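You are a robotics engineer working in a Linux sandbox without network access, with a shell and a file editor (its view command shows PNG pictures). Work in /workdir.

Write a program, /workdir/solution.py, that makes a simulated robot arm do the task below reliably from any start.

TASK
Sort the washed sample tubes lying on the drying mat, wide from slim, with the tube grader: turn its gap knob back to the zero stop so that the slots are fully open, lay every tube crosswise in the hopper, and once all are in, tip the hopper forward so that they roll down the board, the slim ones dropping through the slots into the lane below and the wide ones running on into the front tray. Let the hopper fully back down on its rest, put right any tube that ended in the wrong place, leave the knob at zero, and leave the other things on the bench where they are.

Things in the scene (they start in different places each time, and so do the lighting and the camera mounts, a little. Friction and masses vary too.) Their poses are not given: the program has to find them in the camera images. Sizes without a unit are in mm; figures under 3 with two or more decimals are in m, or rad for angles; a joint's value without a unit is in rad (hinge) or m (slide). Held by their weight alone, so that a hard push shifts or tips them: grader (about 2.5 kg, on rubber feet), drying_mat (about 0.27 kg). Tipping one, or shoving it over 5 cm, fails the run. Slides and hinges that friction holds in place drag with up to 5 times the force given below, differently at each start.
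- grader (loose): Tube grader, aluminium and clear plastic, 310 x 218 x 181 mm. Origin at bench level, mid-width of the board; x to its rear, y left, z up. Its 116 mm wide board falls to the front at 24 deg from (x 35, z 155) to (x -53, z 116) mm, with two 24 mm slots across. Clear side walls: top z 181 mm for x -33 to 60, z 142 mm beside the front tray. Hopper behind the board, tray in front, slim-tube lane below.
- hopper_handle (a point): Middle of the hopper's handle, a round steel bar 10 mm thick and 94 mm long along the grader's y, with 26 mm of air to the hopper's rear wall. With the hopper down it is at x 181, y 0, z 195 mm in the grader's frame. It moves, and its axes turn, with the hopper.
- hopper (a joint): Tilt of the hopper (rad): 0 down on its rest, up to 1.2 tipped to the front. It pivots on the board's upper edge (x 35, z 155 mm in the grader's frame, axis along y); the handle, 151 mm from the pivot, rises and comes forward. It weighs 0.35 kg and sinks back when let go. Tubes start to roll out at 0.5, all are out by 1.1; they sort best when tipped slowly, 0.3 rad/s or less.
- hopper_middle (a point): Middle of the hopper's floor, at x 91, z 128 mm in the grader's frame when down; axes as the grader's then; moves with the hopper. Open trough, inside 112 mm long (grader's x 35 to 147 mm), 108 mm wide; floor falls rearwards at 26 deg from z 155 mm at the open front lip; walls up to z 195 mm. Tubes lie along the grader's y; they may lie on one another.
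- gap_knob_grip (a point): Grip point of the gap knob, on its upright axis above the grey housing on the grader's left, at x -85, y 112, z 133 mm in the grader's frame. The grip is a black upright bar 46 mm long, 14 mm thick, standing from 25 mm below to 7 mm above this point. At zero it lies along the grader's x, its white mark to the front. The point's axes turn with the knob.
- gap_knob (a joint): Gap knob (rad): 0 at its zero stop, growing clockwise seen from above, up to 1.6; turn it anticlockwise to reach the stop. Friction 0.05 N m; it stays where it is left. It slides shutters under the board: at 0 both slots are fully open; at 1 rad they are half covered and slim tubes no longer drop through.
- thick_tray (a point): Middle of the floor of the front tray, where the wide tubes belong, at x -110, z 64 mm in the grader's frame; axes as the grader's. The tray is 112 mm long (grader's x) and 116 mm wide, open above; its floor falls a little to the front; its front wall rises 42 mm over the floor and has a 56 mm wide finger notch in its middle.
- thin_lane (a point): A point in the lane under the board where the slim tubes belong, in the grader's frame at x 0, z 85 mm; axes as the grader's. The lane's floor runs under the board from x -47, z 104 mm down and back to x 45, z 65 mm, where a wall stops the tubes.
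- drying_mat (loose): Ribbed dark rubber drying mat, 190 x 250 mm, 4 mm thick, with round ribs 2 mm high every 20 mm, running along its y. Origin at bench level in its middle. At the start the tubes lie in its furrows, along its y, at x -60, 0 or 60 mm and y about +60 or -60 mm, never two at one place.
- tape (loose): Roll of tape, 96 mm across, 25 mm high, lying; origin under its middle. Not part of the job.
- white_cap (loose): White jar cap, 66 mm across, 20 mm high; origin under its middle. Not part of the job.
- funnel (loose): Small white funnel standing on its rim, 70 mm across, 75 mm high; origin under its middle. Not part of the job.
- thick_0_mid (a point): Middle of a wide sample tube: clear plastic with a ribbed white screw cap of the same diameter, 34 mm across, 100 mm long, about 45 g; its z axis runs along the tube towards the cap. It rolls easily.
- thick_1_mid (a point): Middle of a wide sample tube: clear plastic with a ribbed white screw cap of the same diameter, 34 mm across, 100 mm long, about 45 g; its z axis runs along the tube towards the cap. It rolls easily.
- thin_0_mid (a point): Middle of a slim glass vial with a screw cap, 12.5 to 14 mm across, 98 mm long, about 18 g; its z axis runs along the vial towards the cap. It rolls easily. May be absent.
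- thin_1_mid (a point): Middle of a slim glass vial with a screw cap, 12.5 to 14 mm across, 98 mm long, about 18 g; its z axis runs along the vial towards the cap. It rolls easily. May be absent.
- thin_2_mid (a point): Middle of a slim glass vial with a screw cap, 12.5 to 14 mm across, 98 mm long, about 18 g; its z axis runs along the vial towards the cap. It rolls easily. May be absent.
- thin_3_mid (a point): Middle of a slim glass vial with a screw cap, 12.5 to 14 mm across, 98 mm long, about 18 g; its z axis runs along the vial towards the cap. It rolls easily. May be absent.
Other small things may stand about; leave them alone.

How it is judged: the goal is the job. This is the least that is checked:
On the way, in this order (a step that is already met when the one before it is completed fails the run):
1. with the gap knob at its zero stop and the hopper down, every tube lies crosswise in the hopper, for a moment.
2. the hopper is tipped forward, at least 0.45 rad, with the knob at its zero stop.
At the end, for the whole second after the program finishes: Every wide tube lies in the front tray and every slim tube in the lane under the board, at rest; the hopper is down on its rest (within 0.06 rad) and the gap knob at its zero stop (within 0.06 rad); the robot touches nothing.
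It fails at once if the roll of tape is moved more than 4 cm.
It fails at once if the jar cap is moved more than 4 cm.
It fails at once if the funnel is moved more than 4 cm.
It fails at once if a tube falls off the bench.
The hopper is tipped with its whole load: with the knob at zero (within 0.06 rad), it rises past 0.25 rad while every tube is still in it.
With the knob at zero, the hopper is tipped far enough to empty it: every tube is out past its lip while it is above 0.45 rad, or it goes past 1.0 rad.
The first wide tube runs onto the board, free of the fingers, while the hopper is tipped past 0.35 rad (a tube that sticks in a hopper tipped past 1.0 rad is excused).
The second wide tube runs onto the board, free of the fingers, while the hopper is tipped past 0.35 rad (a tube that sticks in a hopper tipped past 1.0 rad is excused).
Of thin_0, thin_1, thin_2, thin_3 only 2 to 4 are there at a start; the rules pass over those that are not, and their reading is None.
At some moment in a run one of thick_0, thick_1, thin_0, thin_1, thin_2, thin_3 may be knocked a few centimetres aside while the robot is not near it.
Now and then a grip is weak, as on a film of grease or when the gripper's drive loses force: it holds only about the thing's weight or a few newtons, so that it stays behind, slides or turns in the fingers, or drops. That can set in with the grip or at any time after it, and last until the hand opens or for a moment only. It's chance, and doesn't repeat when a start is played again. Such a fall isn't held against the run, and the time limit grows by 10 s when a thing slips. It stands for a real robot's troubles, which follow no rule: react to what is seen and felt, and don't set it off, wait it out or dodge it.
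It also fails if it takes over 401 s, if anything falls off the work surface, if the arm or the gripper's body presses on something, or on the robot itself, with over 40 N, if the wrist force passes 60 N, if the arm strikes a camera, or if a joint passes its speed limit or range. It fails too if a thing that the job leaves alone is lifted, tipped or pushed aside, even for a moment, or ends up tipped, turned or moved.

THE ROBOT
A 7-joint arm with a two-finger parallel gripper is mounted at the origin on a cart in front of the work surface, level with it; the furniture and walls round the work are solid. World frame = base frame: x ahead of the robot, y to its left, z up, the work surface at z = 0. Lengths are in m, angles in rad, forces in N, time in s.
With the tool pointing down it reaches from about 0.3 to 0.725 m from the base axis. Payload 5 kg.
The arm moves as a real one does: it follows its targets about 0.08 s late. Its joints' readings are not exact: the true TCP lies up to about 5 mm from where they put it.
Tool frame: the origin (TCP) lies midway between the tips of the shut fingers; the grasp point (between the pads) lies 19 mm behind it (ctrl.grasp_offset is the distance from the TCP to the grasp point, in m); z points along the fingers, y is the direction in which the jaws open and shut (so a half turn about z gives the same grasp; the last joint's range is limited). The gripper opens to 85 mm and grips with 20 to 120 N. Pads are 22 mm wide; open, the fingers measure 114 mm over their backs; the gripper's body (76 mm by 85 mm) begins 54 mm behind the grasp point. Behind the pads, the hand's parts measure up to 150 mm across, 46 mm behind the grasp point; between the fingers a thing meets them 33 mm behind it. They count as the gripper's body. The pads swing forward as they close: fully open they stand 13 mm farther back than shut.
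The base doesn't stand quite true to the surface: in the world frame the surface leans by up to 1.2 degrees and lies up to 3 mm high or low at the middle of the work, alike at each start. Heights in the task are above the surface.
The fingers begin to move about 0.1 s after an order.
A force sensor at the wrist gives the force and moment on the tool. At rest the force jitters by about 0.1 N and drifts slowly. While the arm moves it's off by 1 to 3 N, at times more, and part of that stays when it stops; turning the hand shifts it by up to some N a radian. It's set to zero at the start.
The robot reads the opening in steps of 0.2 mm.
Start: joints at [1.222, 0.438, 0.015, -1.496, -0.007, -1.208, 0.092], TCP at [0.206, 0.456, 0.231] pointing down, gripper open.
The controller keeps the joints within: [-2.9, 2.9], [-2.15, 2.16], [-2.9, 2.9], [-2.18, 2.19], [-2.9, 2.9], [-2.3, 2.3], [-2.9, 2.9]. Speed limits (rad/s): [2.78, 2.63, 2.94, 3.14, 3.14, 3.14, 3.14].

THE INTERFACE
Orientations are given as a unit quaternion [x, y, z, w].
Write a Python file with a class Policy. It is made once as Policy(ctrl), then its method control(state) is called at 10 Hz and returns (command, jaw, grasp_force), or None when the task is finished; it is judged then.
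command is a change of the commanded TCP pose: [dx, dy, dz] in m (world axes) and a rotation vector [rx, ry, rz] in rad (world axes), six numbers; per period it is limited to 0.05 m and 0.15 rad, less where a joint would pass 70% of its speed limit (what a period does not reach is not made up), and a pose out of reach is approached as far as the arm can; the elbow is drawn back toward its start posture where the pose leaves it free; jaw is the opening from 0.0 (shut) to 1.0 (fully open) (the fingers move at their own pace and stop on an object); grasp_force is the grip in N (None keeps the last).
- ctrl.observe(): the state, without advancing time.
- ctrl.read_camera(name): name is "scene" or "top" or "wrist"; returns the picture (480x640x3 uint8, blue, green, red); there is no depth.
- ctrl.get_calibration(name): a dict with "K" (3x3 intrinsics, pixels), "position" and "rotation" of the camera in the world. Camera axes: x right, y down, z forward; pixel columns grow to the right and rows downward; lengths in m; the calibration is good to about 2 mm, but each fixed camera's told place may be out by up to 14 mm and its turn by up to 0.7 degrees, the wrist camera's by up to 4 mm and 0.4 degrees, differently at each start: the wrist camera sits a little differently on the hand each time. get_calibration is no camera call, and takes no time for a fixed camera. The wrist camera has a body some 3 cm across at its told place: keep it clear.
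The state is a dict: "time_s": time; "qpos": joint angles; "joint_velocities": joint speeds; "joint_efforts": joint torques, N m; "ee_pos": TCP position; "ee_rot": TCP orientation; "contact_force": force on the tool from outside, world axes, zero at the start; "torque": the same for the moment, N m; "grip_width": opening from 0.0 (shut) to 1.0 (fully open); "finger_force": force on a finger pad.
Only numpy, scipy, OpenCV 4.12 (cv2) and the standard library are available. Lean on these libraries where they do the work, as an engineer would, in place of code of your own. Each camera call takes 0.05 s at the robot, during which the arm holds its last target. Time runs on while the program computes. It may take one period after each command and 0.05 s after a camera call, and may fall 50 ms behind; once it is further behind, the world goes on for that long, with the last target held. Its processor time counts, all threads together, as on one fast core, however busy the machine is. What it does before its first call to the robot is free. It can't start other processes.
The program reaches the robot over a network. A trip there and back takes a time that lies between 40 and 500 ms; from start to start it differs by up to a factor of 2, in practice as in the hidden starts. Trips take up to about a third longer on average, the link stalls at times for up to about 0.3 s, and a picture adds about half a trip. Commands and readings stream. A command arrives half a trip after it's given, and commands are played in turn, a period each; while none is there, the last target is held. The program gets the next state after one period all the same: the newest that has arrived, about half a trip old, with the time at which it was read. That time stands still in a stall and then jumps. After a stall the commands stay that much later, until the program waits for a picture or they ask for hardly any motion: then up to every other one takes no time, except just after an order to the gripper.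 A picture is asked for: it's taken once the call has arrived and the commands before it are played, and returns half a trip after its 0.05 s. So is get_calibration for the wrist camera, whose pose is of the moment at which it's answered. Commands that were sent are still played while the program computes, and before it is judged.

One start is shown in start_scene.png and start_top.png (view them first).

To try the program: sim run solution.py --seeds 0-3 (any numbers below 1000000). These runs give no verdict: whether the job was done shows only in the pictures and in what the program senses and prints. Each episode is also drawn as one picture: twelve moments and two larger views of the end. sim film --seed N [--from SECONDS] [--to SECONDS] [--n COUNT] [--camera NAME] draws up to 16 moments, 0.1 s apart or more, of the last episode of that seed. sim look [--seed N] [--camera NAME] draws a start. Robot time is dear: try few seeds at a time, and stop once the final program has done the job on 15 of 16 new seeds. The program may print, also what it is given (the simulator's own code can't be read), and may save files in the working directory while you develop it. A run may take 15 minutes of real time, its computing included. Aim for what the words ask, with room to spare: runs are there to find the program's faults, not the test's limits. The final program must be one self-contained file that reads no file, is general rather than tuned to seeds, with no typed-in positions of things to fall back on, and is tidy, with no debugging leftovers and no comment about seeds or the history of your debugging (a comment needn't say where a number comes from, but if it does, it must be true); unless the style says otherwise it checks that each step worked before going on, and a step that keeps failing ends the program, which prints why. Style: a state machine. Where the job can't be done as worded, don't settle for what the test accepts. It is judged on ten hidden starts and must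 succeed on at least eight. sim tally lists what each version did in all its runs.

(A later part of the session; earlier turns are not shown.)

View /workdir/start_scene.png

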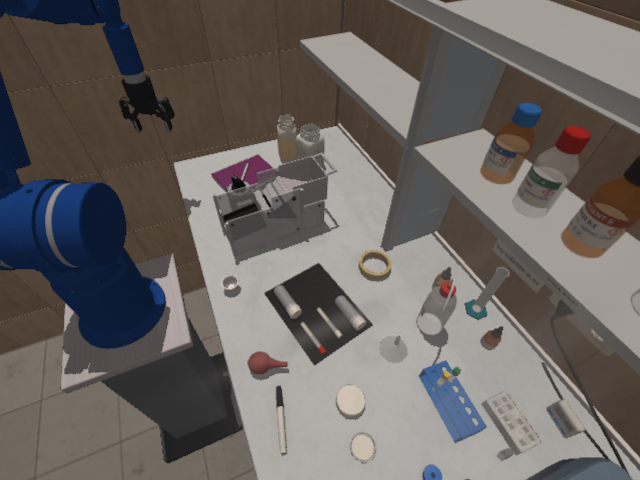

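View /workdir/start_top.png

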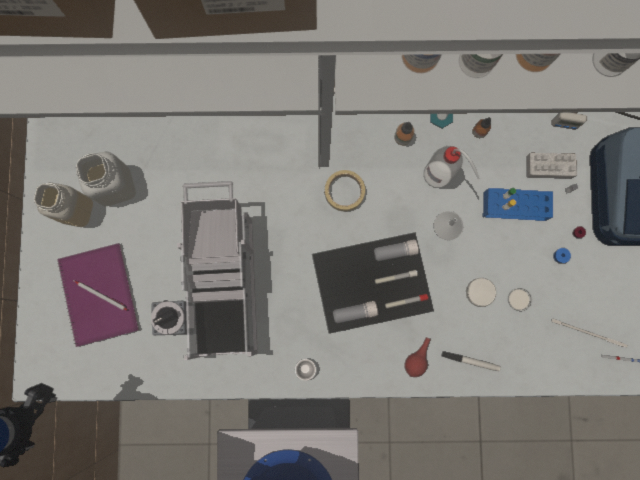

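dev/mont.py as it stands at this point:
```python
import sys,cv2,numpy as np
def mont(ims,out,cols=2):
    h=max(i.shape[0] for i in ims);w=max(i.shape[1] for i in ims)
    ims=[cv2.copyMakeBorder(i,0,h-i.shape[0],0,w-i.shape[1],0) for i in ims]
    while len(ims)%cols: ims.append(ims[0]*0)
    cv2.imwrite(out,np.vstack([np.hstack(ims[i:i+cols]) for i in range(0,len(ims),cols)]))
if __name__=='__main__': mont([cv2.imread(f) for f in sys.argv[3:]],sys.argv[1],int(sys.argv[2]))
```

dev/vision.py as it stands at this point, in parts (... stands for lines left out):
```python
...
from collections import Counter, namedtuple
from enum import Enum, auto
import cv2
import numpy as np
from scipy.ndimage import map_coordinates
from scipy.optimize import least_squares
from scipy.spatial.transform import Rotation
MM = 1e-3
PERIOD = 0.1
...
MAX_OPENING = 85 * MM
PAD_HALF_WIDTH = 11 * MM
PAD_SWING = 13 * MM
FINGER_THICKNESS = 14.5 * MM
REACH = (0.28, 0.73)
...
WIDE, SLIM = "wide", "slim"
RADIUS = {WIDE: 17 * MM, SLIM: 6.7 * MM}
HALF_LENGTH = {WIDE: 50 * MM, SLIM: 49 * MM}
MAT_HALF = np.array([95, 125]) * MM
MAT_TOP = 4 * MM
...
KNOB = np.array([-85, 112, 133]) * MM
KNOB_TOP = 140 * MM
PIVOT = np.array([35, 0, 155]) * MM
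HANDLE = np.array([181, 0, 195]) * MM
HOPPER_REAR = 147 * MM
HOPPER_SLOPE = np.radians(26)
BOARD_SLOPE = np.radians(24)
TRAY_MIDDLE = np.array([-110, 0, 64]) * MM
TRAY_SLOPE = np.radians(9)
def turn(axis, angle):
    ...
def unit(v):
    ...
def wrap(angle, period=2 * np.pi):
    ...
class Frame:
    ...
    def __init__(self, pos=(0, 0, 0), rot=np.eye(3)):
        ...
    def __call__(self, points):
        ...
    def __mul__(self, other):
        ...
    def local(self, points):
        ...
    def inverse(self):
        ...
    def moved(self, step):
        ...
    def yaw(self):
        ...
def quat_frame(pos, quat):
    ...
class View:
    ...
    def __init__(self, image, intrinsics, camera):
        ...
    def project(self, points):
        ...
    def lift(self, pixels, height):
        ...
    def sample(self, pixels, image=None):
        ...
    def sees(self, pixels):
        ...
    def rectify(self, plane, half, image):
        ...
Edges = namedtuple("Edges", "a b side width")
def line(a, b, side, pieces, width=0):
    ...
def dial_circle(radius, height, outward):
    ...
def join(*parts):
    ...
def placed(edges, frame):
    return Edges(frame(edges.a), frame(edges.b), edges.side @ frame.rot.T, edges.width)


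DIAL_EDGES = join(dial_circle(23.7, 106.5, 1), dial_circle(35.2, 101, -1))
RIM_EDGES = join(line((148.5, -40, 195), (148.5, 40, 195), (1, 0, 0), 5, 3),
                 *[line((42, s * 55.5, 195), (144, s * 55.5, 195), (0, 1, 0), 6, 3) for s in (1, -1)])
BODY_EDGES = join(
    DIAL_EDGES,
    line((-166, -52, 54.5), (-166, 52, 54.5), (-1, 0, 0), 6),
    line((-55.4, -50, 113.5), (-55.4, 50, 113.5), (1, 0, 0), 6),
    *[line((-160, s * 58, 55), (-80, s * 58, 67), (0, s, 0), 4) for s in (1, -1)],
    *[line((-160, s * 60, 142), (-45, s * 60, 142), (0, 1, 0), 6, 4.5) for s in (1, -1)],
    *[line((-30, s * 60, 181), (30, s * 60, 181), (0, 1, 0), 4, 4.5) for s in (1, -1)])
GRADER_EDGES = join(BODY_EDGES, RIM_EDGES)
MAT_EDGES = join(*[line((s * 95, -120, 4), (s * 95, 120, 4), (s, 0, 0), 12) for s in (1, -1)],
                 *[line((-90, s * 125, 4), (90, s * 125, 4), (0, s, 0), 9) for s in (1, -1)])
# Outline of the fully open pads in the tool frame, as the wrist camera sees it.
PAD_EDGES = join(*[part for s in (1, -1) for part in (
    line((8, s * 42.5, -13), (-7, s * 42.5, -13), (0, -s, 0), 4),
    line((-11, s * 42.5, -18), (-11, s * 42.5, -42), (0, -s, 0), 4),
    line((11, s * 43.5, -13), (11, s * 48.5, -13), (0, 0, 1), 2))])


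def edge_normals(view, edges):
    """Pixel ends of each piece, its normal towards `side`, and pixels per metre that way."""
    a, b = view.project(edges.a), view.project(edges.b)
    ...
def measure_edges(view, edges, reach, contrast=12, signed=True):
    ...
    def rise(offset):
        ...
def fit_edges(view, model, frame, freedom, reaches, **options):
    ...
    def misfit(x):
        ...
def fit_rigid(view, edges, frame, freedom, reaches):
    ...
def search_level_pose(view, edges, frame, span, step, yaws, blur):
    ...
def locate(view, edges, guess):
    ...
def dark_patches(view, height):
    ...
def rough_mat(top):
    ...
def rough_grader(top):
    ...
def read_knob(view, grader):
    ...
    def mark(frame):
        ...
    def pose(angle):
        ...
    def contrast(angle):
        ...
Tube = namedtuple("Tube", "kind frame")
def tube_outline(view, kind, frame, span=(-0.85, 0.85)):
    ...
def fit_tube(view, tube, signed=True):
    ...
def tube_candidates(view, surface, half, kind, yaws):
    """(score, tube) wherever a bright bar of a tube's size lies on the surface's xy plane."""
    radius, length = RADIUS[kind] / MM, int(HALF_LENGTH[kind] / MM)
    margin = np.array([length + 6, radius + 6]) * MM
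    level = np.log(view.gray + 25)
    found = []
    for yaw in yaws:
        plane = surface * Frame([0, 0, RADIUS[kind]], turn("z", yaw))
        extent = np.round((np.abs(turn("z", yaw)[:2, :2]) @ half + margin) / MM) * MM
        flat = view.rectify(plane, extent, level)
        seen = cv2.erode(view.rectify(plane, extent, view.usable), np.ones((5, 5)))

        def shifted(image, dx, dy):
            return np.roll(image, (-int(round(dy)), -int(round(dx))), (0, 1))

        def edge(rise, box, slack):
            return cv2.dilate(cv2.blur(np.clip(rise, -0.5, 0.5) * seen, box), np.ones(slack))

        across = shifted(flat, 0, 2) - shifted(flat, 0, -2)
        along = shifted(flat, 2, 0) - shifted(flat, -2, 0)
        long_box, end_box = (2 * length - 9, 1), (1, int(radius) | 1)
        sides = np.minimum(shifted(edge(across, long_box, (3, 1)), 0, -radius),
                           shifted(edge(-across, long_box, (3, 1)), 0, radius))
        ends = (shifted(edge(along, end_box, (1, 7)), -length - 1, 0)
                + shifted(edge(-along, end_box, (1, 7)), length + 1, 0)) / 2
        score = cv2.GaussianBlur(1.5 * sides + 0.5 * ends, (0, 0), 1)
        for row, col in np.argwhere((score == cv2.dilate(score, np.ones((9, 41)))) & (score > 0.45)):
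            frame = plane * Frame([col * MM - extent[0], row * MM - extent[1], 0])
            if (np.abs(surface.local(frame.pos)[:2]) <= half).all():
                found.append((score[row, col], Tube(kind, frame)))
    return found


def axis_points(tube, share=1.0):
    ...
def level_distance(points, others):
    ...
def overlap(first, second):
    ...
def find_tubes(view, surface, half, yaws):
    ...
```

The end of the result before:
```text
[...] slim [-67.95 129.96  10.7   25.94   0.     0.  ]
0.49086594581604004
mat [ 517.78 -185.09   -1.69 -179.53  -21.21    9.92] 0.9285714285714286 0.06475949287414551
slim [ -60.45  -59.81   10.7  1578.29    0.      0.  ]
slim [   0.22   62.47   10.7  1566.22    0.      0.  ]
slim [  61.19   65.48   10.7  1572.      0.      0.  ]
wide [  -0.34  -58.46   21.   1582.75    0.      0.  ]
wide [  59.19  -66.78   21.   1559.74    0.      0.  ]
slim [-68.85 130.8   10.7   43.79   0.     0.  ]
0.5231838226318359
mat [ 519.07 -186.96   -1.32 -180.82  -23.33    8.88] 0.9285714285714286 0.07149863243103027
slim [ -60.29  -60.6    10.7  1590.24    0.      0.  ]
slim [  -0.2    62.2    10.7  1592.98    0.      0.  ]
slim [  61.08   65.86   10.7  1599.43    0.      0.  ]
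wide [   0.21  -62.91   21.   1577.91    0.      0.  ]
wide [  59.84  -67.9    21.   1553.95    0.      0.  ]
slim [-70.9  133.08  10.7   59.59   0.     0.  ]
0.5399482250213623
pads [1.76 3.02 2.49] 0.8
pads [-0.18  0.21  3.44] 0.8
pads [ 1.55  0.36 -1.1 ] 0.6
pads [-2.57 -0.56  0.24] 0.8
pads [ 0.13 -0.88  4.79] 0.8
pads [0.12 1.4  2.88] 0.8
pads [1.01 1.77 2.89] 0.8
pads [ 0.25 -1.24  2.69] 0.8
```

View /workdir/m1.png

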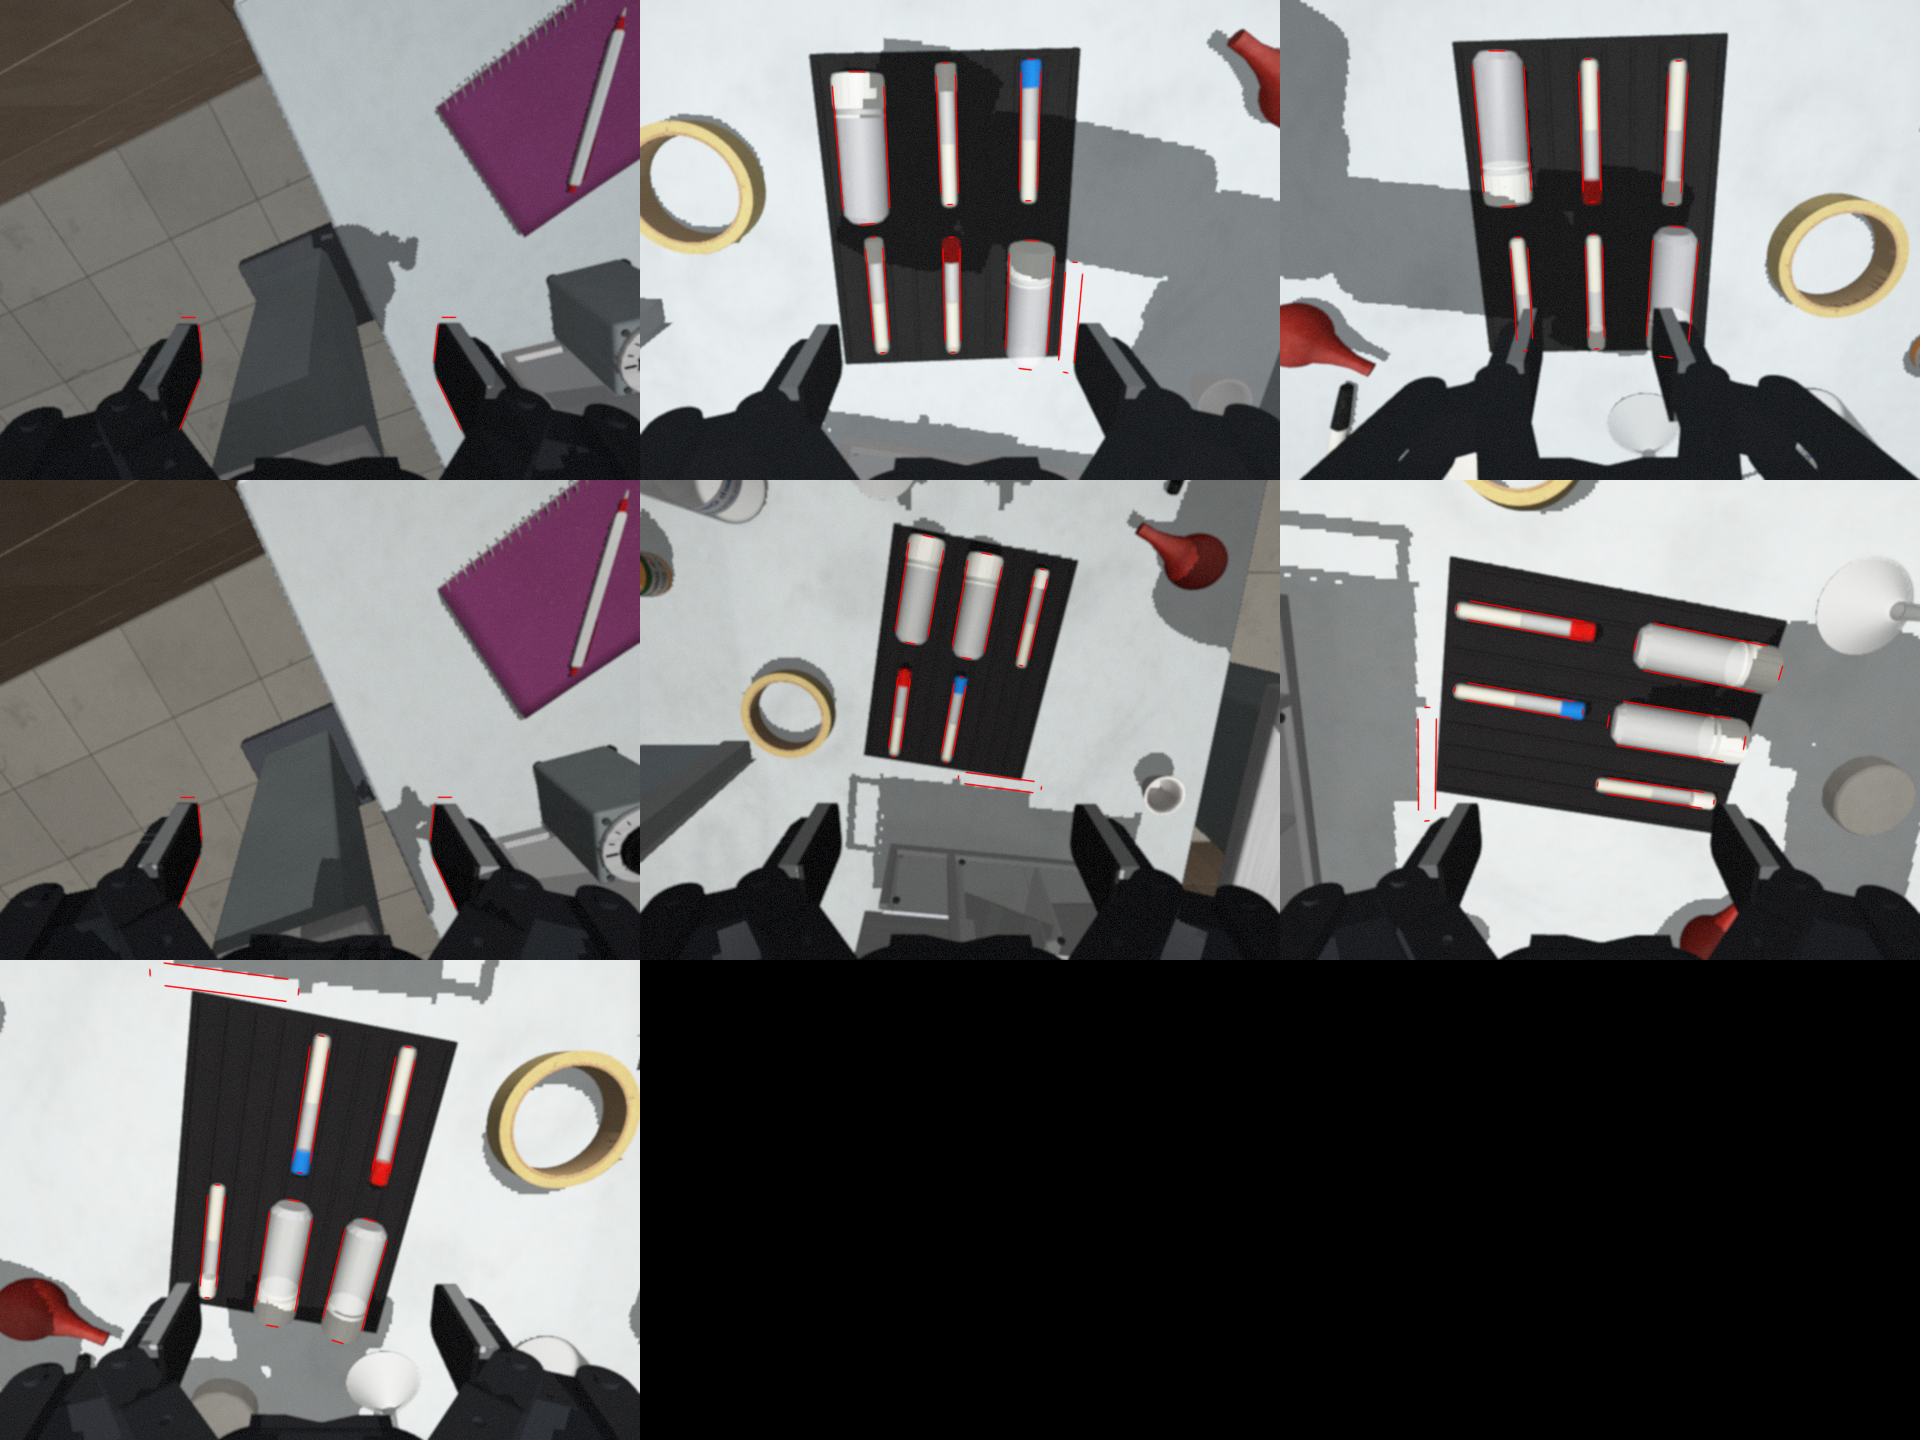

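```bash
cd /workdir; for s in 10 11 12 13 14 15 16 17 18 19 20 21 22 23; do f=$(sim look --seed $s --camera wrist | awk '{print $2}'); cp $f pics/w$s.png; done; cd dev; cat > t2.py <<'E'
from vision import *
import pickle,time,glob
from mont import mont
np.set_printoptions(precision=2,suppress=True,linewidth=160)
A=pickle.load(open('p1.pkl','rb'));B=pickle.load(open('data/p2_628384.pkl','rb'))
c,im,cal,st=A[2];K=cal['K'];he=quat_frame(st['ee_pos'],st['ee_rot']).inverse()*quat_frame(cal['position'],cal['rotation'])
ims=[A[2][1],B[2][1]]+[cv2.imread(f) for f in sorted(glob.glob('../pics/w*.png'))]
def pads(hw,z,y,far):
  return join(*[part for s in (1, -1) for part in (
    line((7, s * y, z), (-6, s * y, z), (0, -s, 0), 4),
    line((-far, s * y, -22), (-far, s * y, -42), (0, -s, 0), 4),
    line((hw, s * (y+.7), z), (hw, s * (y+5), z), (0, 0, 1), 2))])
for P in ((11,-13,42.5,11),(11,-16,42.5,11),(11,-17.5,42.5,11),(9,-13,42.5,11),(9,-13,42.5,9),(10,-15,42.5,10),(10,-14,41.8,10)):
    E=pads(*P);o=[];r=[]
    for im in ims:
        v=View(im,K,he);f,q=fit_rigid(v,E,Frame(),(4*MM,)*3+(0,0,0),(14,8,5));o.append(np.r_[-f.pos*1000,q])
        fo,sp,n=measure_edges(v,placed(E,f),8);e=placed(E,f);r.append(((sp-v.project((e.a+e.b)/2))*n).sum(1))
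    o=np.array(o);print(P,np.median(o,0),o.std(0),o[0],o[1]);print('    ',np.median(r,0))
im=A[10][1][310:440,150:230];cv2.imwrite('z.png',cv2.resize((255*(im/255.)**.6).astype('uint8'),None,fx=7,fy=7,interpolation=cv2.INTER_CUBIC))
E
OMP_NUM_THREADS=1 python3 t2.py
```

View /workdir/dev/z.png

```text
(11, -13, 42.5, 11) [1.09 0.18 3.13 0.8 ] [1.54 1.4  1.58 0.05] [ 3.79 -0.74  3.65  0.75] [ 3.47 -0.11  1.75  0.8 ]
     [ 0.25  0.25  0.25  0.25 -0.25 -0.5  -0.38 -0.38 -5.5  -4.75  0.25  0.25  0.25  0.25 -0.38 -0.5  -0.5  -0.25 -5.25 -4.5 ]
(11, -16, 42.5, 11) [1.1  0.19 0.12 0.8 ] [1.63 1.4  1.6  0.04] [ 3.75 -0.75  0.73  0.8 ] [ 3.34 -0.1  -1.18  0.8 ]
     [ 0.25  0.25  0.25  0.25 -0.25 -0.25 -0.25 -0.25 -5.5  -5.    0.25  0.25  0.25  0.25 -0.37 -0.5  -0.5  -0.5  -5.38 -4.62]
(11, -17.5, 42.5, 11) [ 1.23  0.19 -1.36  0.8 ] [1.69 1.39 1.6  0.08] [ 3.78 -0.76 -0.8   0.8 ] [ 3.33 -0.1  -2.72  0.8 ]
     [ 0.25  0.25  0.25  0.25 -0.25 -0.25 -0.25 -0.37 -5.5  -4.88  0.5   0.5   0.37  0.25 -0.5  -0.37 -0.5  -0.5  -5.   -4.5 ]
(9, -13, 42.5, 11) [0.73 0.2  3.11 1.  ] [1.56 1.4  1.66 0.03] [ 2.34 -0.95  3.21  0.95] [ 3.17 -0.1   1.58  0.95]
     [ 0.12  0.25  0.25  0.25 -0.25 -0.25 -0.25 -0.25 -0.5  -0.25  0.25  0.25  0.25  0.25 -0.25 -0.25 -0.25 -0.13 -0.63 -0.  ]
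(9, -13, 42.5, 9) [2.02 0.21 2.33 0.85] [1.55 1.41 1.66 0.06] [ 3.46 -0.89  2.5   0.75] [ 4.46 -0.13  0.88  0.85]
     [-0.5  -0.5  -0.5  -0.5   0.75  0.75  0.75  0.75  1.25  1.5  -0.5  -0.5  -0.5  -0.5   0.75  0.75  0.87  1.    1.    1.75]
(10, -15, 42.5, 10) [1.76 0.2  1.14 1.  ] [1.56 1.4  1.66 0.03] [ 3.32 -0.93  1.26  0.95] [ 4.16 -0.12 -0.41  0.95]
     [ 0.25  0.25  0.25  0.25 -0.25 -0.25 -0.25 -0.25 -0.5  -0.25  0.25  0.25  0.25  0.25 -0.25 -0.25 -0.25 -0.25 -0.63  0.  ]
(10, -14, 41.8, 10) [0.35 0.21 4.33 0.95] [1.54 1.38 1.62 0.03] [ 1.95 -0.88  4.47  1.  ] [ 2.76 -0.07  2.8   0.95]
     [ 0.38  0.25  0.37  0.25 -0.5  -0.5  -0.5  -0.5  -0.75 -0.37  0.25  0.25  0.25  0.25 -0.5  -0.5  -0.5  -0.37 -0.75 -0.25]
```

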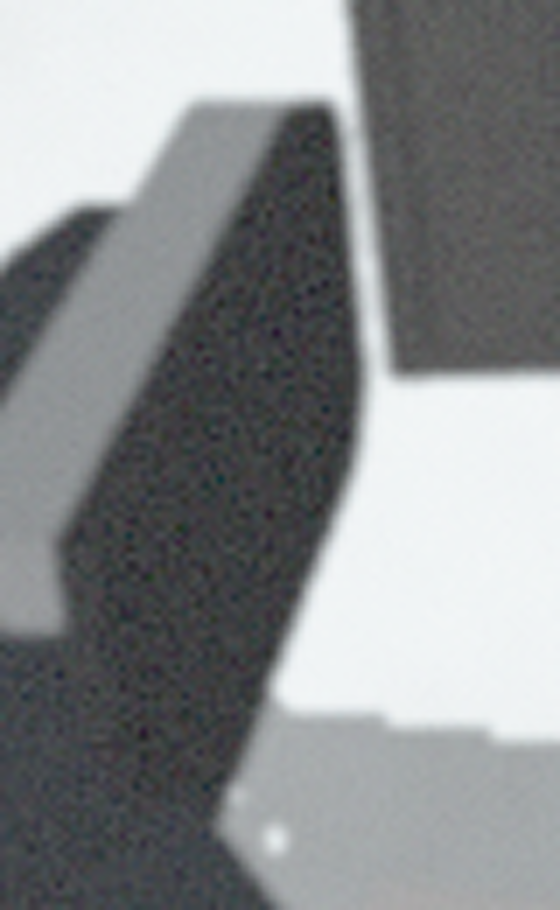

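```bash
cd /workdir/dev; python3 - <<'E'
s=open('vision.py').read()
s=s.replace("""    line((8, s * 42.5, -13), (-7, s * 42.5, -13), (0, -s, 0), 4),
    line((-11, s * 42.5, -18), (-11, s * 42.5, -42), (0, -s, 0), 4),
    line((11, s * 43.5, -13), (11, s * 48.5, -13), (0, 0, 1), 2))])""","""    line((7, s * 42.5, -13), (-6, s * 42.5, -13), (0, -s, 0), 4),
    line((-11, s * 42.5, -22), (-11, s * 42.5, -42), (0, -s, 0), 4),
    line((9, s * 43.2, -13), (9, s * 47.5, -13), (0, 0, 1), 2))])""")
s=s.replace("""    found = []
    for yaw in yaws:""","""    corners = view.project(surface([(x * half[0], y * half[1], 0) for x, y in ((1, 1), (1, -1), (-1, -1), (-1, 1))]))
    inside = cv2.fillConvexPoly(np.zeros_like(view.usable), np.rint(corners).astype(np.int32), 1) & view.usable
    found = []
    for yaw in yaws:""").replace("view.rectify(plane, extent, view.usable)","view.rectify(plane, extent, inside)")
open('vision.py','w').write(s)
E
cat > policy.py <<'E'


# ---------------------------------------------------------------- the arm

class Failure(Exception):
    """A step can't be done; the message says why."""


def hand_pose(pos, yaw, lean=0.0):
    """A hand pose: TCP position, heading of the tool's x axis, and lean about that axis."""
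    return np.r_[pos, yaw, lean]


def hand_rotation(pose):
    return Rotation.from_euler("ZX", [pose[3], np.pi - pose[4]])


def pad_setback(opening):
    """How far the fingertips stand behind the TCP at an opening."""
    return PAD_SWING * (opening / MAX_OPENING) ** 2.7


class Arm:
    """Motions, gripper and cameras. The motions are generators of commands."""

    def __init__(self, ctrl):
        self.ctrl = ctrl
        self.state = ctrl.observe()
        self.opening, self.grip_force = MAX_OPENING, 40.0
        self.adopt_pose(self.tool.yaw)
        told = ctrl.get_calibration("wrist")
        self.intrinsics = told["K"]
        self.mount = self.tool.inverse() * quat_frame(told["position"], told["rotation"])

    @property
    def tool(self):
        return quat_frame(self.state["ee_pos"], self.state["ee_rot"])

    @property
    def force(self):
        return np.array(self.state["contact_force"])

    @property
    def width(self):
        return self.state["grip_width"] * MAX_OPENING

    def adopt_pose(self, yaw, lean=0.0):
        self.pose = hand_pose(self.state["ee_pos"], yaw, lean)
        self.rotation = Rotation.from_quat(self.state["ee_rot"])

    def step(self, pose):
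        rotation = hand_rotation(pose)
        command = np.r_[pose[:3] - self.pose[:3], (rotation * self.rotation.inv()).as_rotvec()]
        self.pose, self.rotation = np.array(pose), rotation
        return command, self.opening / MAX_OPENING, self.grip_force

    def wait(self, seconds):
        for _ in range(round(seconds / PERIOD)):
            yield self.step(self.pose)

    def path(self, waypoints, speed, spin):
        """One pose per period through the waypoints, with eased starts, stops and corners."""
        knots = np.array([self.pose, *waypoints])
        legs = np.diff(knots, axis=0)
        durations = np.maximum(np.linalg.norm(legs[:, :3], axis=1) / speed, np.abs(legs[:, 3:]).max(1) / spin)
        times = np.r_[0, np.cumsum(durations + 1e-6)]
        ticks = np.linspace(0, times[-1], int(np.ceil(times[-1] / PERIOD)) + 1)
        window = np.hanning(9 if speed > 0.1 else 5)[1:-1]
        steps = [np.convolve(np.diff(np.interp(ticks, times, axis)), window / window.sum()) for axis in knots.T]
        return self.pose + np.cumsum(np.transpose(steps), axis=0)

    def move(self, *waypoints, speed=0.25, spin=1.0, abort=None):
        """Follow the waypoints; False if abort() cut the motion short."""
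        for pose in self.path(waypoints, speed, spin):
            if abort is not None and abort():
                return False
            yield self.step(pose)
        return True

    def settle(self, tolerance=1.3 * MM, abort=None):
        """Wait until the readings have caught up with the target and stay there."""
        calm, last_time = 0, None
        for _ in range(25):
            if abort is not None and abort():
                return False
            if self.state["time_s"] != last_time:
                last_time = self.state["time_s"]
                off = np.linalg.norm(self.state["ee_pos"] - self.pose[:3])
                turned = (Rotation.from_quat(self.state["ee_rot"]) * self.rotation.inv()).magnitude()
                calm = calm + 1 if off < tolerance and turned < 6 * tolerance else 0
            if calm >= 3:
                break
            yield self.step(self.pose)
        return True

    def go(self, *waypoints, tolerance=1.3 * MM, **options):
        """Move through free space and settle."""
        yield from self.move(*waypoints, **options)
        yield from self.settle(tolerance)

    def feel(self, target, speed=0.04, limit=7.0):
        """Move close to things; at an unexpected force, go back to the start and return False."""
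        start, rest = self.pose, self.force

        def blocked():
            return np.linalg.norm(self.force - rest) > limit

        if (yield from self.move(target, speed=speed, abort=blocked)) and (yield from self.settle(abort=blocked)):
            return True
        yield from self.go(start, speed=0.1, tolerance=3 * MM)
        return False

    def grip(self, opening, force=None):
        """Order an opening and wait until the fingers have got there or stopped on something."""
        before = self.width
        self.opening = min(opening, MAX_OPENING)
        self.grip_force = force or self.grip_force
        still, last = 0, (self.state["time_s"], before)
        for _ in range(30):
            yield self.step(self.pose)
            if self.state["time_s"] != last[0]:
                started = abs(self.width - before) > MM or abs(self.width - self.opening) < MM
                still = still + 1 if started and abs(self.width - last[1]) < 0.3 * MM else 0
                last = (self.state["time_s"], self.width)
            if still >= 2:
                break

    def fixed_view(self, name):
        told = self.ctrl.get_calibration(name)
        return View(self.ctrl.read_camera(name), told["K"], quat_frame(told["position"], told["rotation"]))

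    def wrist_view(self):
        """A wrist picture with the fingers masked out."""
        image = self.ctrl.read_camera("wrist")
        self.state = self.ctrl.observe()
        view = View(image, self.intrinsics, self.tool * self.mount)
        gap, back = self.width / 2 - 1.5 * MM, -pad_setback(self.width) + 1.5 * MM
        for s in (1, -1):
            finger = [(x, s * y, z) for x in (-PAD_HALF_WIDTH, PAD_HALF_WIDTH)
                      for y, z in ((gap, back), (gap + 0.012, back), (gap, back - 0.04), (gap + 0.025, back - 0.02))]
            links = [(x, s * y, z) for x in (-0.02, 0.018)
                     for y, z in ((gap, back - 0.04), (gap + 0.03, back - 0.03), (0.08, -0.07), (0.015, -0.07))]
            for part in (finger, links):
                outline = cv2.convexHull(np.rint(view.project(self.tool(part))).astype(np.int32))
                cv2.fillConvexPoly(view.usable, outline, 0)
        view.usable[450:] = 0
        return view

    def calibrate_mount(self):
        """Correct the wrist camera's place on the hand by where it sees the open pads."""
        view = View(self.ctrl.read_camera("wrist"), self.intrinsics, self.mount)
        pads, share = fit_rigid(view, PAD_EDGES, Frame(), (4 * MM, 4 * MM, 4 * MM, 0, 0, 0), (14, 8, 4))
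        if share >= 0.7:
            self.mount = pads.inverse() * self.mount
        return share >= 0.7


# ---------------------------------------------------------------- the job

CARRY_HEIGHT = 0.235
TIP_BELOW_AXIS = {WIDE: 8 * MM, SLIM: 3.8 * MM}
FULL_TILT = 1.1


class State(Enum):
    SURVEY = auto()
    MEASURE_GRADER = auto()
    CHECK_KNOB = auto()
    TURN_KNOB = auto()
    CHOOSE_TUBE = auto()
    PICK_TUBE = auto()
    LOAD_TUBE = auto()
    TIP_HOPPER = auto()
    INSPECT = auto()
    DONE = auto()


class Policy:
    def __init__(self, ctrl):
        self.arm = Arm(ctrl)
        self.grader = self.mat = self.tube = self.knob_angle = None
        self.loaded = []
        self.tries = Counter()
        self.handlers = {state: getattr(self, state.name.lower()) for state in State if state != State.DONE}
        self.commands = self.run()

    def control(self, state):
        self.arm.state = state
        return next(self.commands, None)

    def run(self):
        state = State.SURVEY
        try:
            while state != State.DONE:
                self.report(state.name)
                state = yield from self.handlers[state]()
        except Failure as failure:
            self.report(f"giving up in {state.name}: {failure}")

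    def report(self, text):
        print(f"{self.arm.state['time_s']:6.1f} s  {text}")

    def attempt(self, step, limit):
        self.tries[step] += 1
        if self.tries[step] > limit:
            raise Failure(f"could not {step} in {limit} tries")

    def over_grader(self, x, y, z, yaw=np.pi / 2, lean=0.0):
        return hand_pose(self.grader([x, y, z]), self.grader.yaw + yaw, lean)

    def raised(self, height=CARRY_HEIGHT):
        pose = self.arm.pose.copy()
        pose[2] = max(pose[2], height)
        return pose

    # ---- states

    def survey(self):
        self.attempt("find the grader and the mat", 3)
        top = self.arm.fixed_view("top")
        self.grader, self.mat = rough_grader(top), rough_mat(top)
        if self.grader is None or self.mat is None or not self.arm.calibrate_mount():
            yield from self.arm.go(self.raised(self.arm.pose[2] + 0.03))
            return State.SURVEY
        return State.MEASURE_GRADER

    def measure_grader(self):
        self.attempt("measure the grader", 3)
        yield from self.arm.go(self.raised(0.29), self.over_grader(0.01, -0.01, 0.31))
        grader, share = locate(self.arm.wrist_view(), GRADER_EDGES, self.grader)
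        self.report(f"grader {share}")
        if share < 0.55:
            return State.MEASURE_GRADER
        self.grader = grader
        return State.CHECK_KNOB

    def check_knob(self):
        yield from self.arm.go(self.over_grader(KNOB[0] - 0.03, KNOB[1], 0.2, 0.0))
        view = self.arm.wrist_view()
        self.dial, share = fit_rigid(view, DIAL_EDGES, self.grader, (4 * MM, 4 * MM, 0, 0, 0, 0), (10, 5, 3))
        self.knob_angle = read_knob(view, self.dial)
        self.report(f"knob {self.knob_angle} {share} {self.grader.local(self.dial.pos)}")
        if self.knob_angle is None:
            self.attempt("read the knob", 3)
            return State.CHECK_KNOB
        return State.TURN_KNOB if self.knob_angle > 0.035 or not self.tries["turn the knob"] else State.CHOOSE_TUBE

    def turn_knob(self):
        self.attempt("turn the knob", 4)
        arm = self.arm

        def pose(height, angle):
            return hand_pose(self.dial([*KNOB[:2], height]), self.grader.yaw - angle)

        arm.opening = 38 * MM
        yield from arm.go(pose(0.16, self.knob_angle), tolerance=2 * MM)
        if (yield from arm.feel(pose(0.118, self.knob_angle))):
            yield from arm.grip(0, 35)
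            yield from arm.move(pose(0.118, 0.1), spin=0.5)
            yield from arm.move(pose(0.118, -0.03), spin=0.15, speed=0.05)
            yield from arm.wait(0.8)
            yield from arm.grip(38 * MM)
        yield from arm.move(self.raised(0.18), speed=0.1)
        arm.opening = MAX_OPENING
        return State.CHECK_KNOB

    def choose_tube(self):
        arm = self.arm
        arm.opening = MAX_OPENING
        lookout = hand_pose(self.mat([0, 0, CARRY_HEIGHT]), self.mat.yaw + np.pi / 2)
        yield from arm.go(self.raised(), lookout, tolerance=2 * MM)
        view = arm.wrist_view()
        mat, share = locate(view, MAT_EDGES, self.mat)
        if share > 0.5:
            self.mat = mat
        tubes = find_tubes(view, self.mat * Frame([0, 0, MAT_TOP]), MAT_HALF, np.radians(np.arange(0, 180, 5)))
        self.report(f"mat {share} {[(t.kind, np.round(self.mat.local(t.frame.pos) / MM)) for t in tubes]}")
        if not tubes:
            return State.TIP_HOPPER
        self.tube = min(tubes, key=lambda t: RADIUS[t.kind])
        return State.PICK_TUBE

    def pick_tube(self):
        self.attempt("pick up a tube", 4)
        arm, tube = self.arm, self.tube

        def pose(along, height):
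            yaw = np.pi / 2 + wrap(tube.frame.yaw - np.pi / 2, np.pi)
            return hand_pose(tube.frame.pos + [along * np.cos(yaw), along * np.sin(yaw), height], yaw)

        yield from arm.go(pose(-0.045, 0.075))
        view = arm.wrist_view()
        tube = fit_tube(view, tube)
        if tube is None:
            return State.CHOOSE_TUBE
        self.report(f"tube {self.tube.frame.local(tube.frame.pos) / MM}")
        diameter = 2 * RADIUS[tube.kind]
        arm.opening = diameter + 13 * MM
        yield from arm.go(pose(0, RADIUS[tube.kind] + 12 * MM), speed=0.12, tolerance=2 * MM)
        if not (yield from arm.feel(pose(0, -TIP_BELOW_AXIS[tube.kind]), 0.03)):
            return State.CHOOSE_TUBE
        yield from arm.grip(0, 40)
        self.report(f"grip {arm.width} {arm.force}")
        if abs(arm.width - diameter) > 4 * MM:
            yield from arm.grip(diameter + 13 * MM)
            return State.CHOOSE_TUBE
        self.tube = tube
        yield from arm.go(pose(0, 0.05), speed=0.12)
        arm.wrist_view()
        return State.LOAD_TUBE

    def load_tube(self):
        arm, kind = self.arm, self.tube.kind
        x, z = release_point(self.loaded, kind)
        z -= TIP_BELOW_AXIS[kind]
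        yield from arm.go(self.over_grader(0.085, -0.15, CARRY_HEIGHT), self.over_grader(0.085, -0.04, CARRY_HEIGHT),
                          self.over_grader(x, 0, 0.22))
        view = arm.wrist_view()
        if arm.width < RADIUS[kind]:
            self.report("dropped")
            return State.CHOOSE_TUBE
        rim, share = fit_rigid(view, RIM_EDGES, self.grader, (2 * MM, 2 * MM, 0, 0, 0, 0), (8, 4))
        self.report(f"rim {self.grader.local(rim.pos) / MM} {share}")
        if not (yield from arm.feel(self.over_grader(x, 0, z), 0.05)):
            raise Failure("blocked")
        yield from arm.grip(2 * RADIUS[kind] + 10 * MM)
        self.loaded.append(kind)
        self.tries["pick up a tube"] = 0
        yield from arm.move(self.raised(), speed=0.15)
        yield from arm.grip(MAX_OPENING)
        yield from arm.go(self.over_grader(0.08, -0.05, 0.25))
        arm.wrist_view()
        return State.CHOOSE_TUBE

    def tip_hopper(self):
        self.attempt("tip the hopper", 4)
        arm = self.arm

        def pose(tilt, back=0.0):
            lean = 0.2 + 0.4 * tilt
            bar = PIVOT + turn("y", -tilt) @ (HANDLE - PIVOT)
            return self.over_grader(*(bar + (12 * MM - back) * np.array([np.sin(lean), 0, -np.cos(lean)])), lean=lean)

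        arm.opening = 28 * MM
        yield from arm.go(self.over_grader(0.1, -0.05, 0.26), pose(0, 0.06), pose(0, 0.035), tolerance=2 * MM)
        if not (yield from arm.feel(pose(0), 0.03)):
            return State.TIP_HOPPER
        yield from arm.grip(0, 30)
        tilt = 0.0
        while tilt < FULL_TILT:
            tilt += PERIOD * (0.22 if tilt < 0.35 else 0.12)
            yield arm.step(pose(tilt))
        yield from arm.wait(1.5)
        while tilt > 0.015:
            tilt -= PERIOD * (0.35 if tilt > 0.15 else 0.12)
            yield arm.step(pose(tilt))
        yield from arm.wait(0.6)
        yield from arm.grip(28 * MM)
        yield from arm.move(pose(0, 0.06), speed=0.1)
        return State.INSPECT

    def inspect(self):
        arm = self.arm
        arm.opening = MAX_OPENING
        yield from arm.go(self.over_grader(0.06, -0.05, 0.26))
        arm.wrist_view()
        yield from arm.go(self.over_grader(-0.09, -0.05, 0.23))
        arm.wrist_view()
        return State.DONE


def resting_places(kinds):
    """(x, z, radius) of tubes that have rolled into the hopper one after another, in a single layer."""
    down = np.array([np.cos(HOPPER_SLOPE), -np.sin(HOPPER_SLOPE)])
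    normal = np.array([-down[1], down[0]])
    places = []
    for kind in kinds:
        radius = RADIUS[kind]
        if places:
            run -= 2 * np.sqrt(radius * places[-1][2])
        else:
            run = (HOPPER_REAR - PIVOT[0] - radius * (1 + normal[0])) / down[0]
        places.append((*(PIVOT[::2] + run * down + radius * normal), radius))
    return places


def release_point(loaded, kind):
    """Where a tube's axis is let go, so that it and the fingertips just clear the floor and the load."""
    places = resting_places([*loaded, kind])
    radius, tip = RADIUS[kind], TIP_BELOW_AXIS[kind]
    x = np.clip(places[-1][0], 60 * MM, 76 * MM)
    finger = radius + 13 * MM
    floor = PIVOT[2] - max(x - finger - PIVOT[0], 0) * np.tan(HOPPER_SLOPE)
    below = [z + r for px, z, r in places[:-1] if px - r < x + finger]
    return x, max([floor, *below]) + tip + 3 * MM
E
cat > tail.py <<'E'

# ---- development logging
import pickle, zlib
np.set_printoptions(precision=2, suppress=True, linewidth=200)
_Policy = Policy
class Policy(_Policy):
    def __init__(self, ctrl):
        super().__init__(ctrl)
        self.log = dict(views=[], trace=[]); self.cur = ''
        for name in ('wrist_view', 'fixed_view'):
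            def wrapped(*a, f=getattr(self.arm, name)):
                v = f(*a)
                self.log['views'].append(dict(t=self.arm.state['time_s'], state=self.cur, image=v.image, K=v.K, cam=(v.camera.pos, v.camera.rot), usable=np.packbits(v.usable), tool=(self.arm.tool.pos, self.arm.tool.rot), width=self.arm.width, name=a, grader=self.grader and (self.grader.pos, self.grader.rot), mat=self.mat and (self.mat.pos, self.mat.rot), kind=self.tube and self.tube.kind))
                return v
            setattr(self.arm, name, wrapped)
    def report(self, text):
        if text.isupper(): self.cur = text
        super().report(text)
    def save(self):
        name = '%08x' % zlib.crc32(self.log['views'][0]['image'].tobytes())
        print('log', name)
        pickle.dump(self.log, open(f'/workdir/dev/data/{name}.pkl', 'wb'))
    def control(self, st):
        self.log['trace'].append((self.cur, st['time_s'], *st['ee_pos'], *self.arm.pose, *st['contact_force'], *st['torque'], st['grip_width'] * 85, st['finger_force'], *st['qpos']))
        try:
            out = super().control(st)
        except Exception:
            import traceback; print(traceback.format_exc()); out = None
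        if out is None or (st['time_s'] > 395 and not hasattr(self, 'saved')): self.saved = 1; self.save()
        return out
E
cat > touch.py <<'E'
_P2=Policy
class Policy(_P2):
    def pick_tube(self):
        arm=self.arm
        if not hasattr(self,'touched'):
            self.touched=1; print('mount',arm.mount.pos*1000)
            P=lambda z: hand_pose(self.mat([0.03,0,z]),self.mat.yaw+np.pi/2)
            arm.opening=0
            yield from arm.go(P(0.05)); yield from arm.go(P(0.013),speed=0.05)
            f0=arm.force;z=0.013
            while z>-0.002 and arm.force[2]-f0[2]<6:
                z-=0.0003; yield arm.step(P(z)); yield from arm.wait(0.1)
                if arm.force[2]-f0[2]>0.6: print('%.1f %.1f %.1f'%(z*1000,self.mat.local(arm.state['ee_pos'])[2]*1000,arm.force[2]-f0[2]))
            yield from arm.go(P(0.08)); arm.opening=MAX_OPENING
        return (yield from super().pick_tube())
E
cat vision.py policy.py tail.py touch.py > run.py; cd ..; time sim run dev/run.py --seeds 0
```

```text
seed 0: ran (82.13 s, 2.56 s of it while the program computed)
  peaks (forces smoothed over 0.04 s; joint_speed as a share of its limit): {'wrist_N': 41.91, 'joint_speed': 0.47}
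  printed:
       0.2 s  SURVEY
       0.2 s  MEASURE_GRADER
       6.1 s  grader 0.8539325842696629
       6.1 s  CHECK_KNOB
      10.5 s  knob 1.1418236785838514 0.8125 [0. 0. 0.]
      10.5 s  TURN_KNOB
      22.4 s  CHECK_KNOB
      25.2 s  knob 0.02185838166344887 0.84375 [ 0.  0. -0.]
      25.2 s  CHOOSE_TUBE
      29.8 s  mat 1.0 [('slim', array([ 0., 60., 11.])), ('wide', array([-61.,  65.,  21.])), ('slim', array([61., 59., 11.])), ('slim', array([  1., -66.,  11.])), ('slim', array([-59., -67.,  11.])), ('wide', array([ 61., -61.,  21.]))]
      29.8 s  PICK_TUBE
    mount [  81.45   -3.55 -139.64]
    11.5 13.0 0.9
    9.4 10.5 1.0
    9.1 10.3 5.2
    8.8 10.1 9.2
      41.5 s  tube [-0.7  -0.47 -0.  ]
      45.5 s  CHOOSE_TUBE
      48.5 s  mat 0.9761904761904762 [('slim', array([-0., 61., 11.])), ('slim', array([60., 58., 11.])), ('slim', array([  0., -66.,  11.])), ('slim', array([-59., -68.,  11.])), ('wide', array([ 61., -61.,  21.]))]
      48.5 s  PICK_TUBE
      51.8 s  tube [-0.4  -1.29  0.  ]
      56.0 s  CHOOSE_TUBE
      59.0 s  mat 0.9761904761904762 [('slim', array([ 0., 61., 11.])), ('slim', array([60., 58., 11.])), ('slim', array([  1., -67.,  11.])), ('slim', array([-59., -67.,  11.])), ('wide', array([ 61., -61.,  21.]))]
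      59.0 s  PICK_TUBE
      62.4 s  tube [-0.36 -0.07 -0.  ]
      66.5 s  CHOOSE_TUBE
      69.4 s  mat 0.9761904761904762 [('slim', array([-0., 60., 11.])), ('slim', array([61., 59., 11.])), ('slim', array([  0., -66.,  11.])), ('slim', array([-59., -67.,  11.])), ('wide', array([ 61., -61.,  21.]))]
      69.4 s  PICK_TUBE
      72.7 s  tube [-0.07 -0.54 -0.  ]
      77.2 s  CHOOSE_TUBE
      80.2 s  mat 0.9761904761904762 [('slim', array([-0., 60., 11.])), ('slim', array([61., 59., 11.])), ('slim', array([  1., -66.,  11.])), ('slim', array([-59., -67.,  11.])), ('wide', array([ 61., -61.,  21.]))]
      80.2 s  PICK_TUBE
      80.2 s  giving up in PICK_TUBE: could not pick up a tube in 4 tries
    log 0214616a
seed 0 drawn, picture: /workdir/pics/film_6_0.png
1 run

real	1m24.838s
user	0m0.028s
sys	0m0.004s
```

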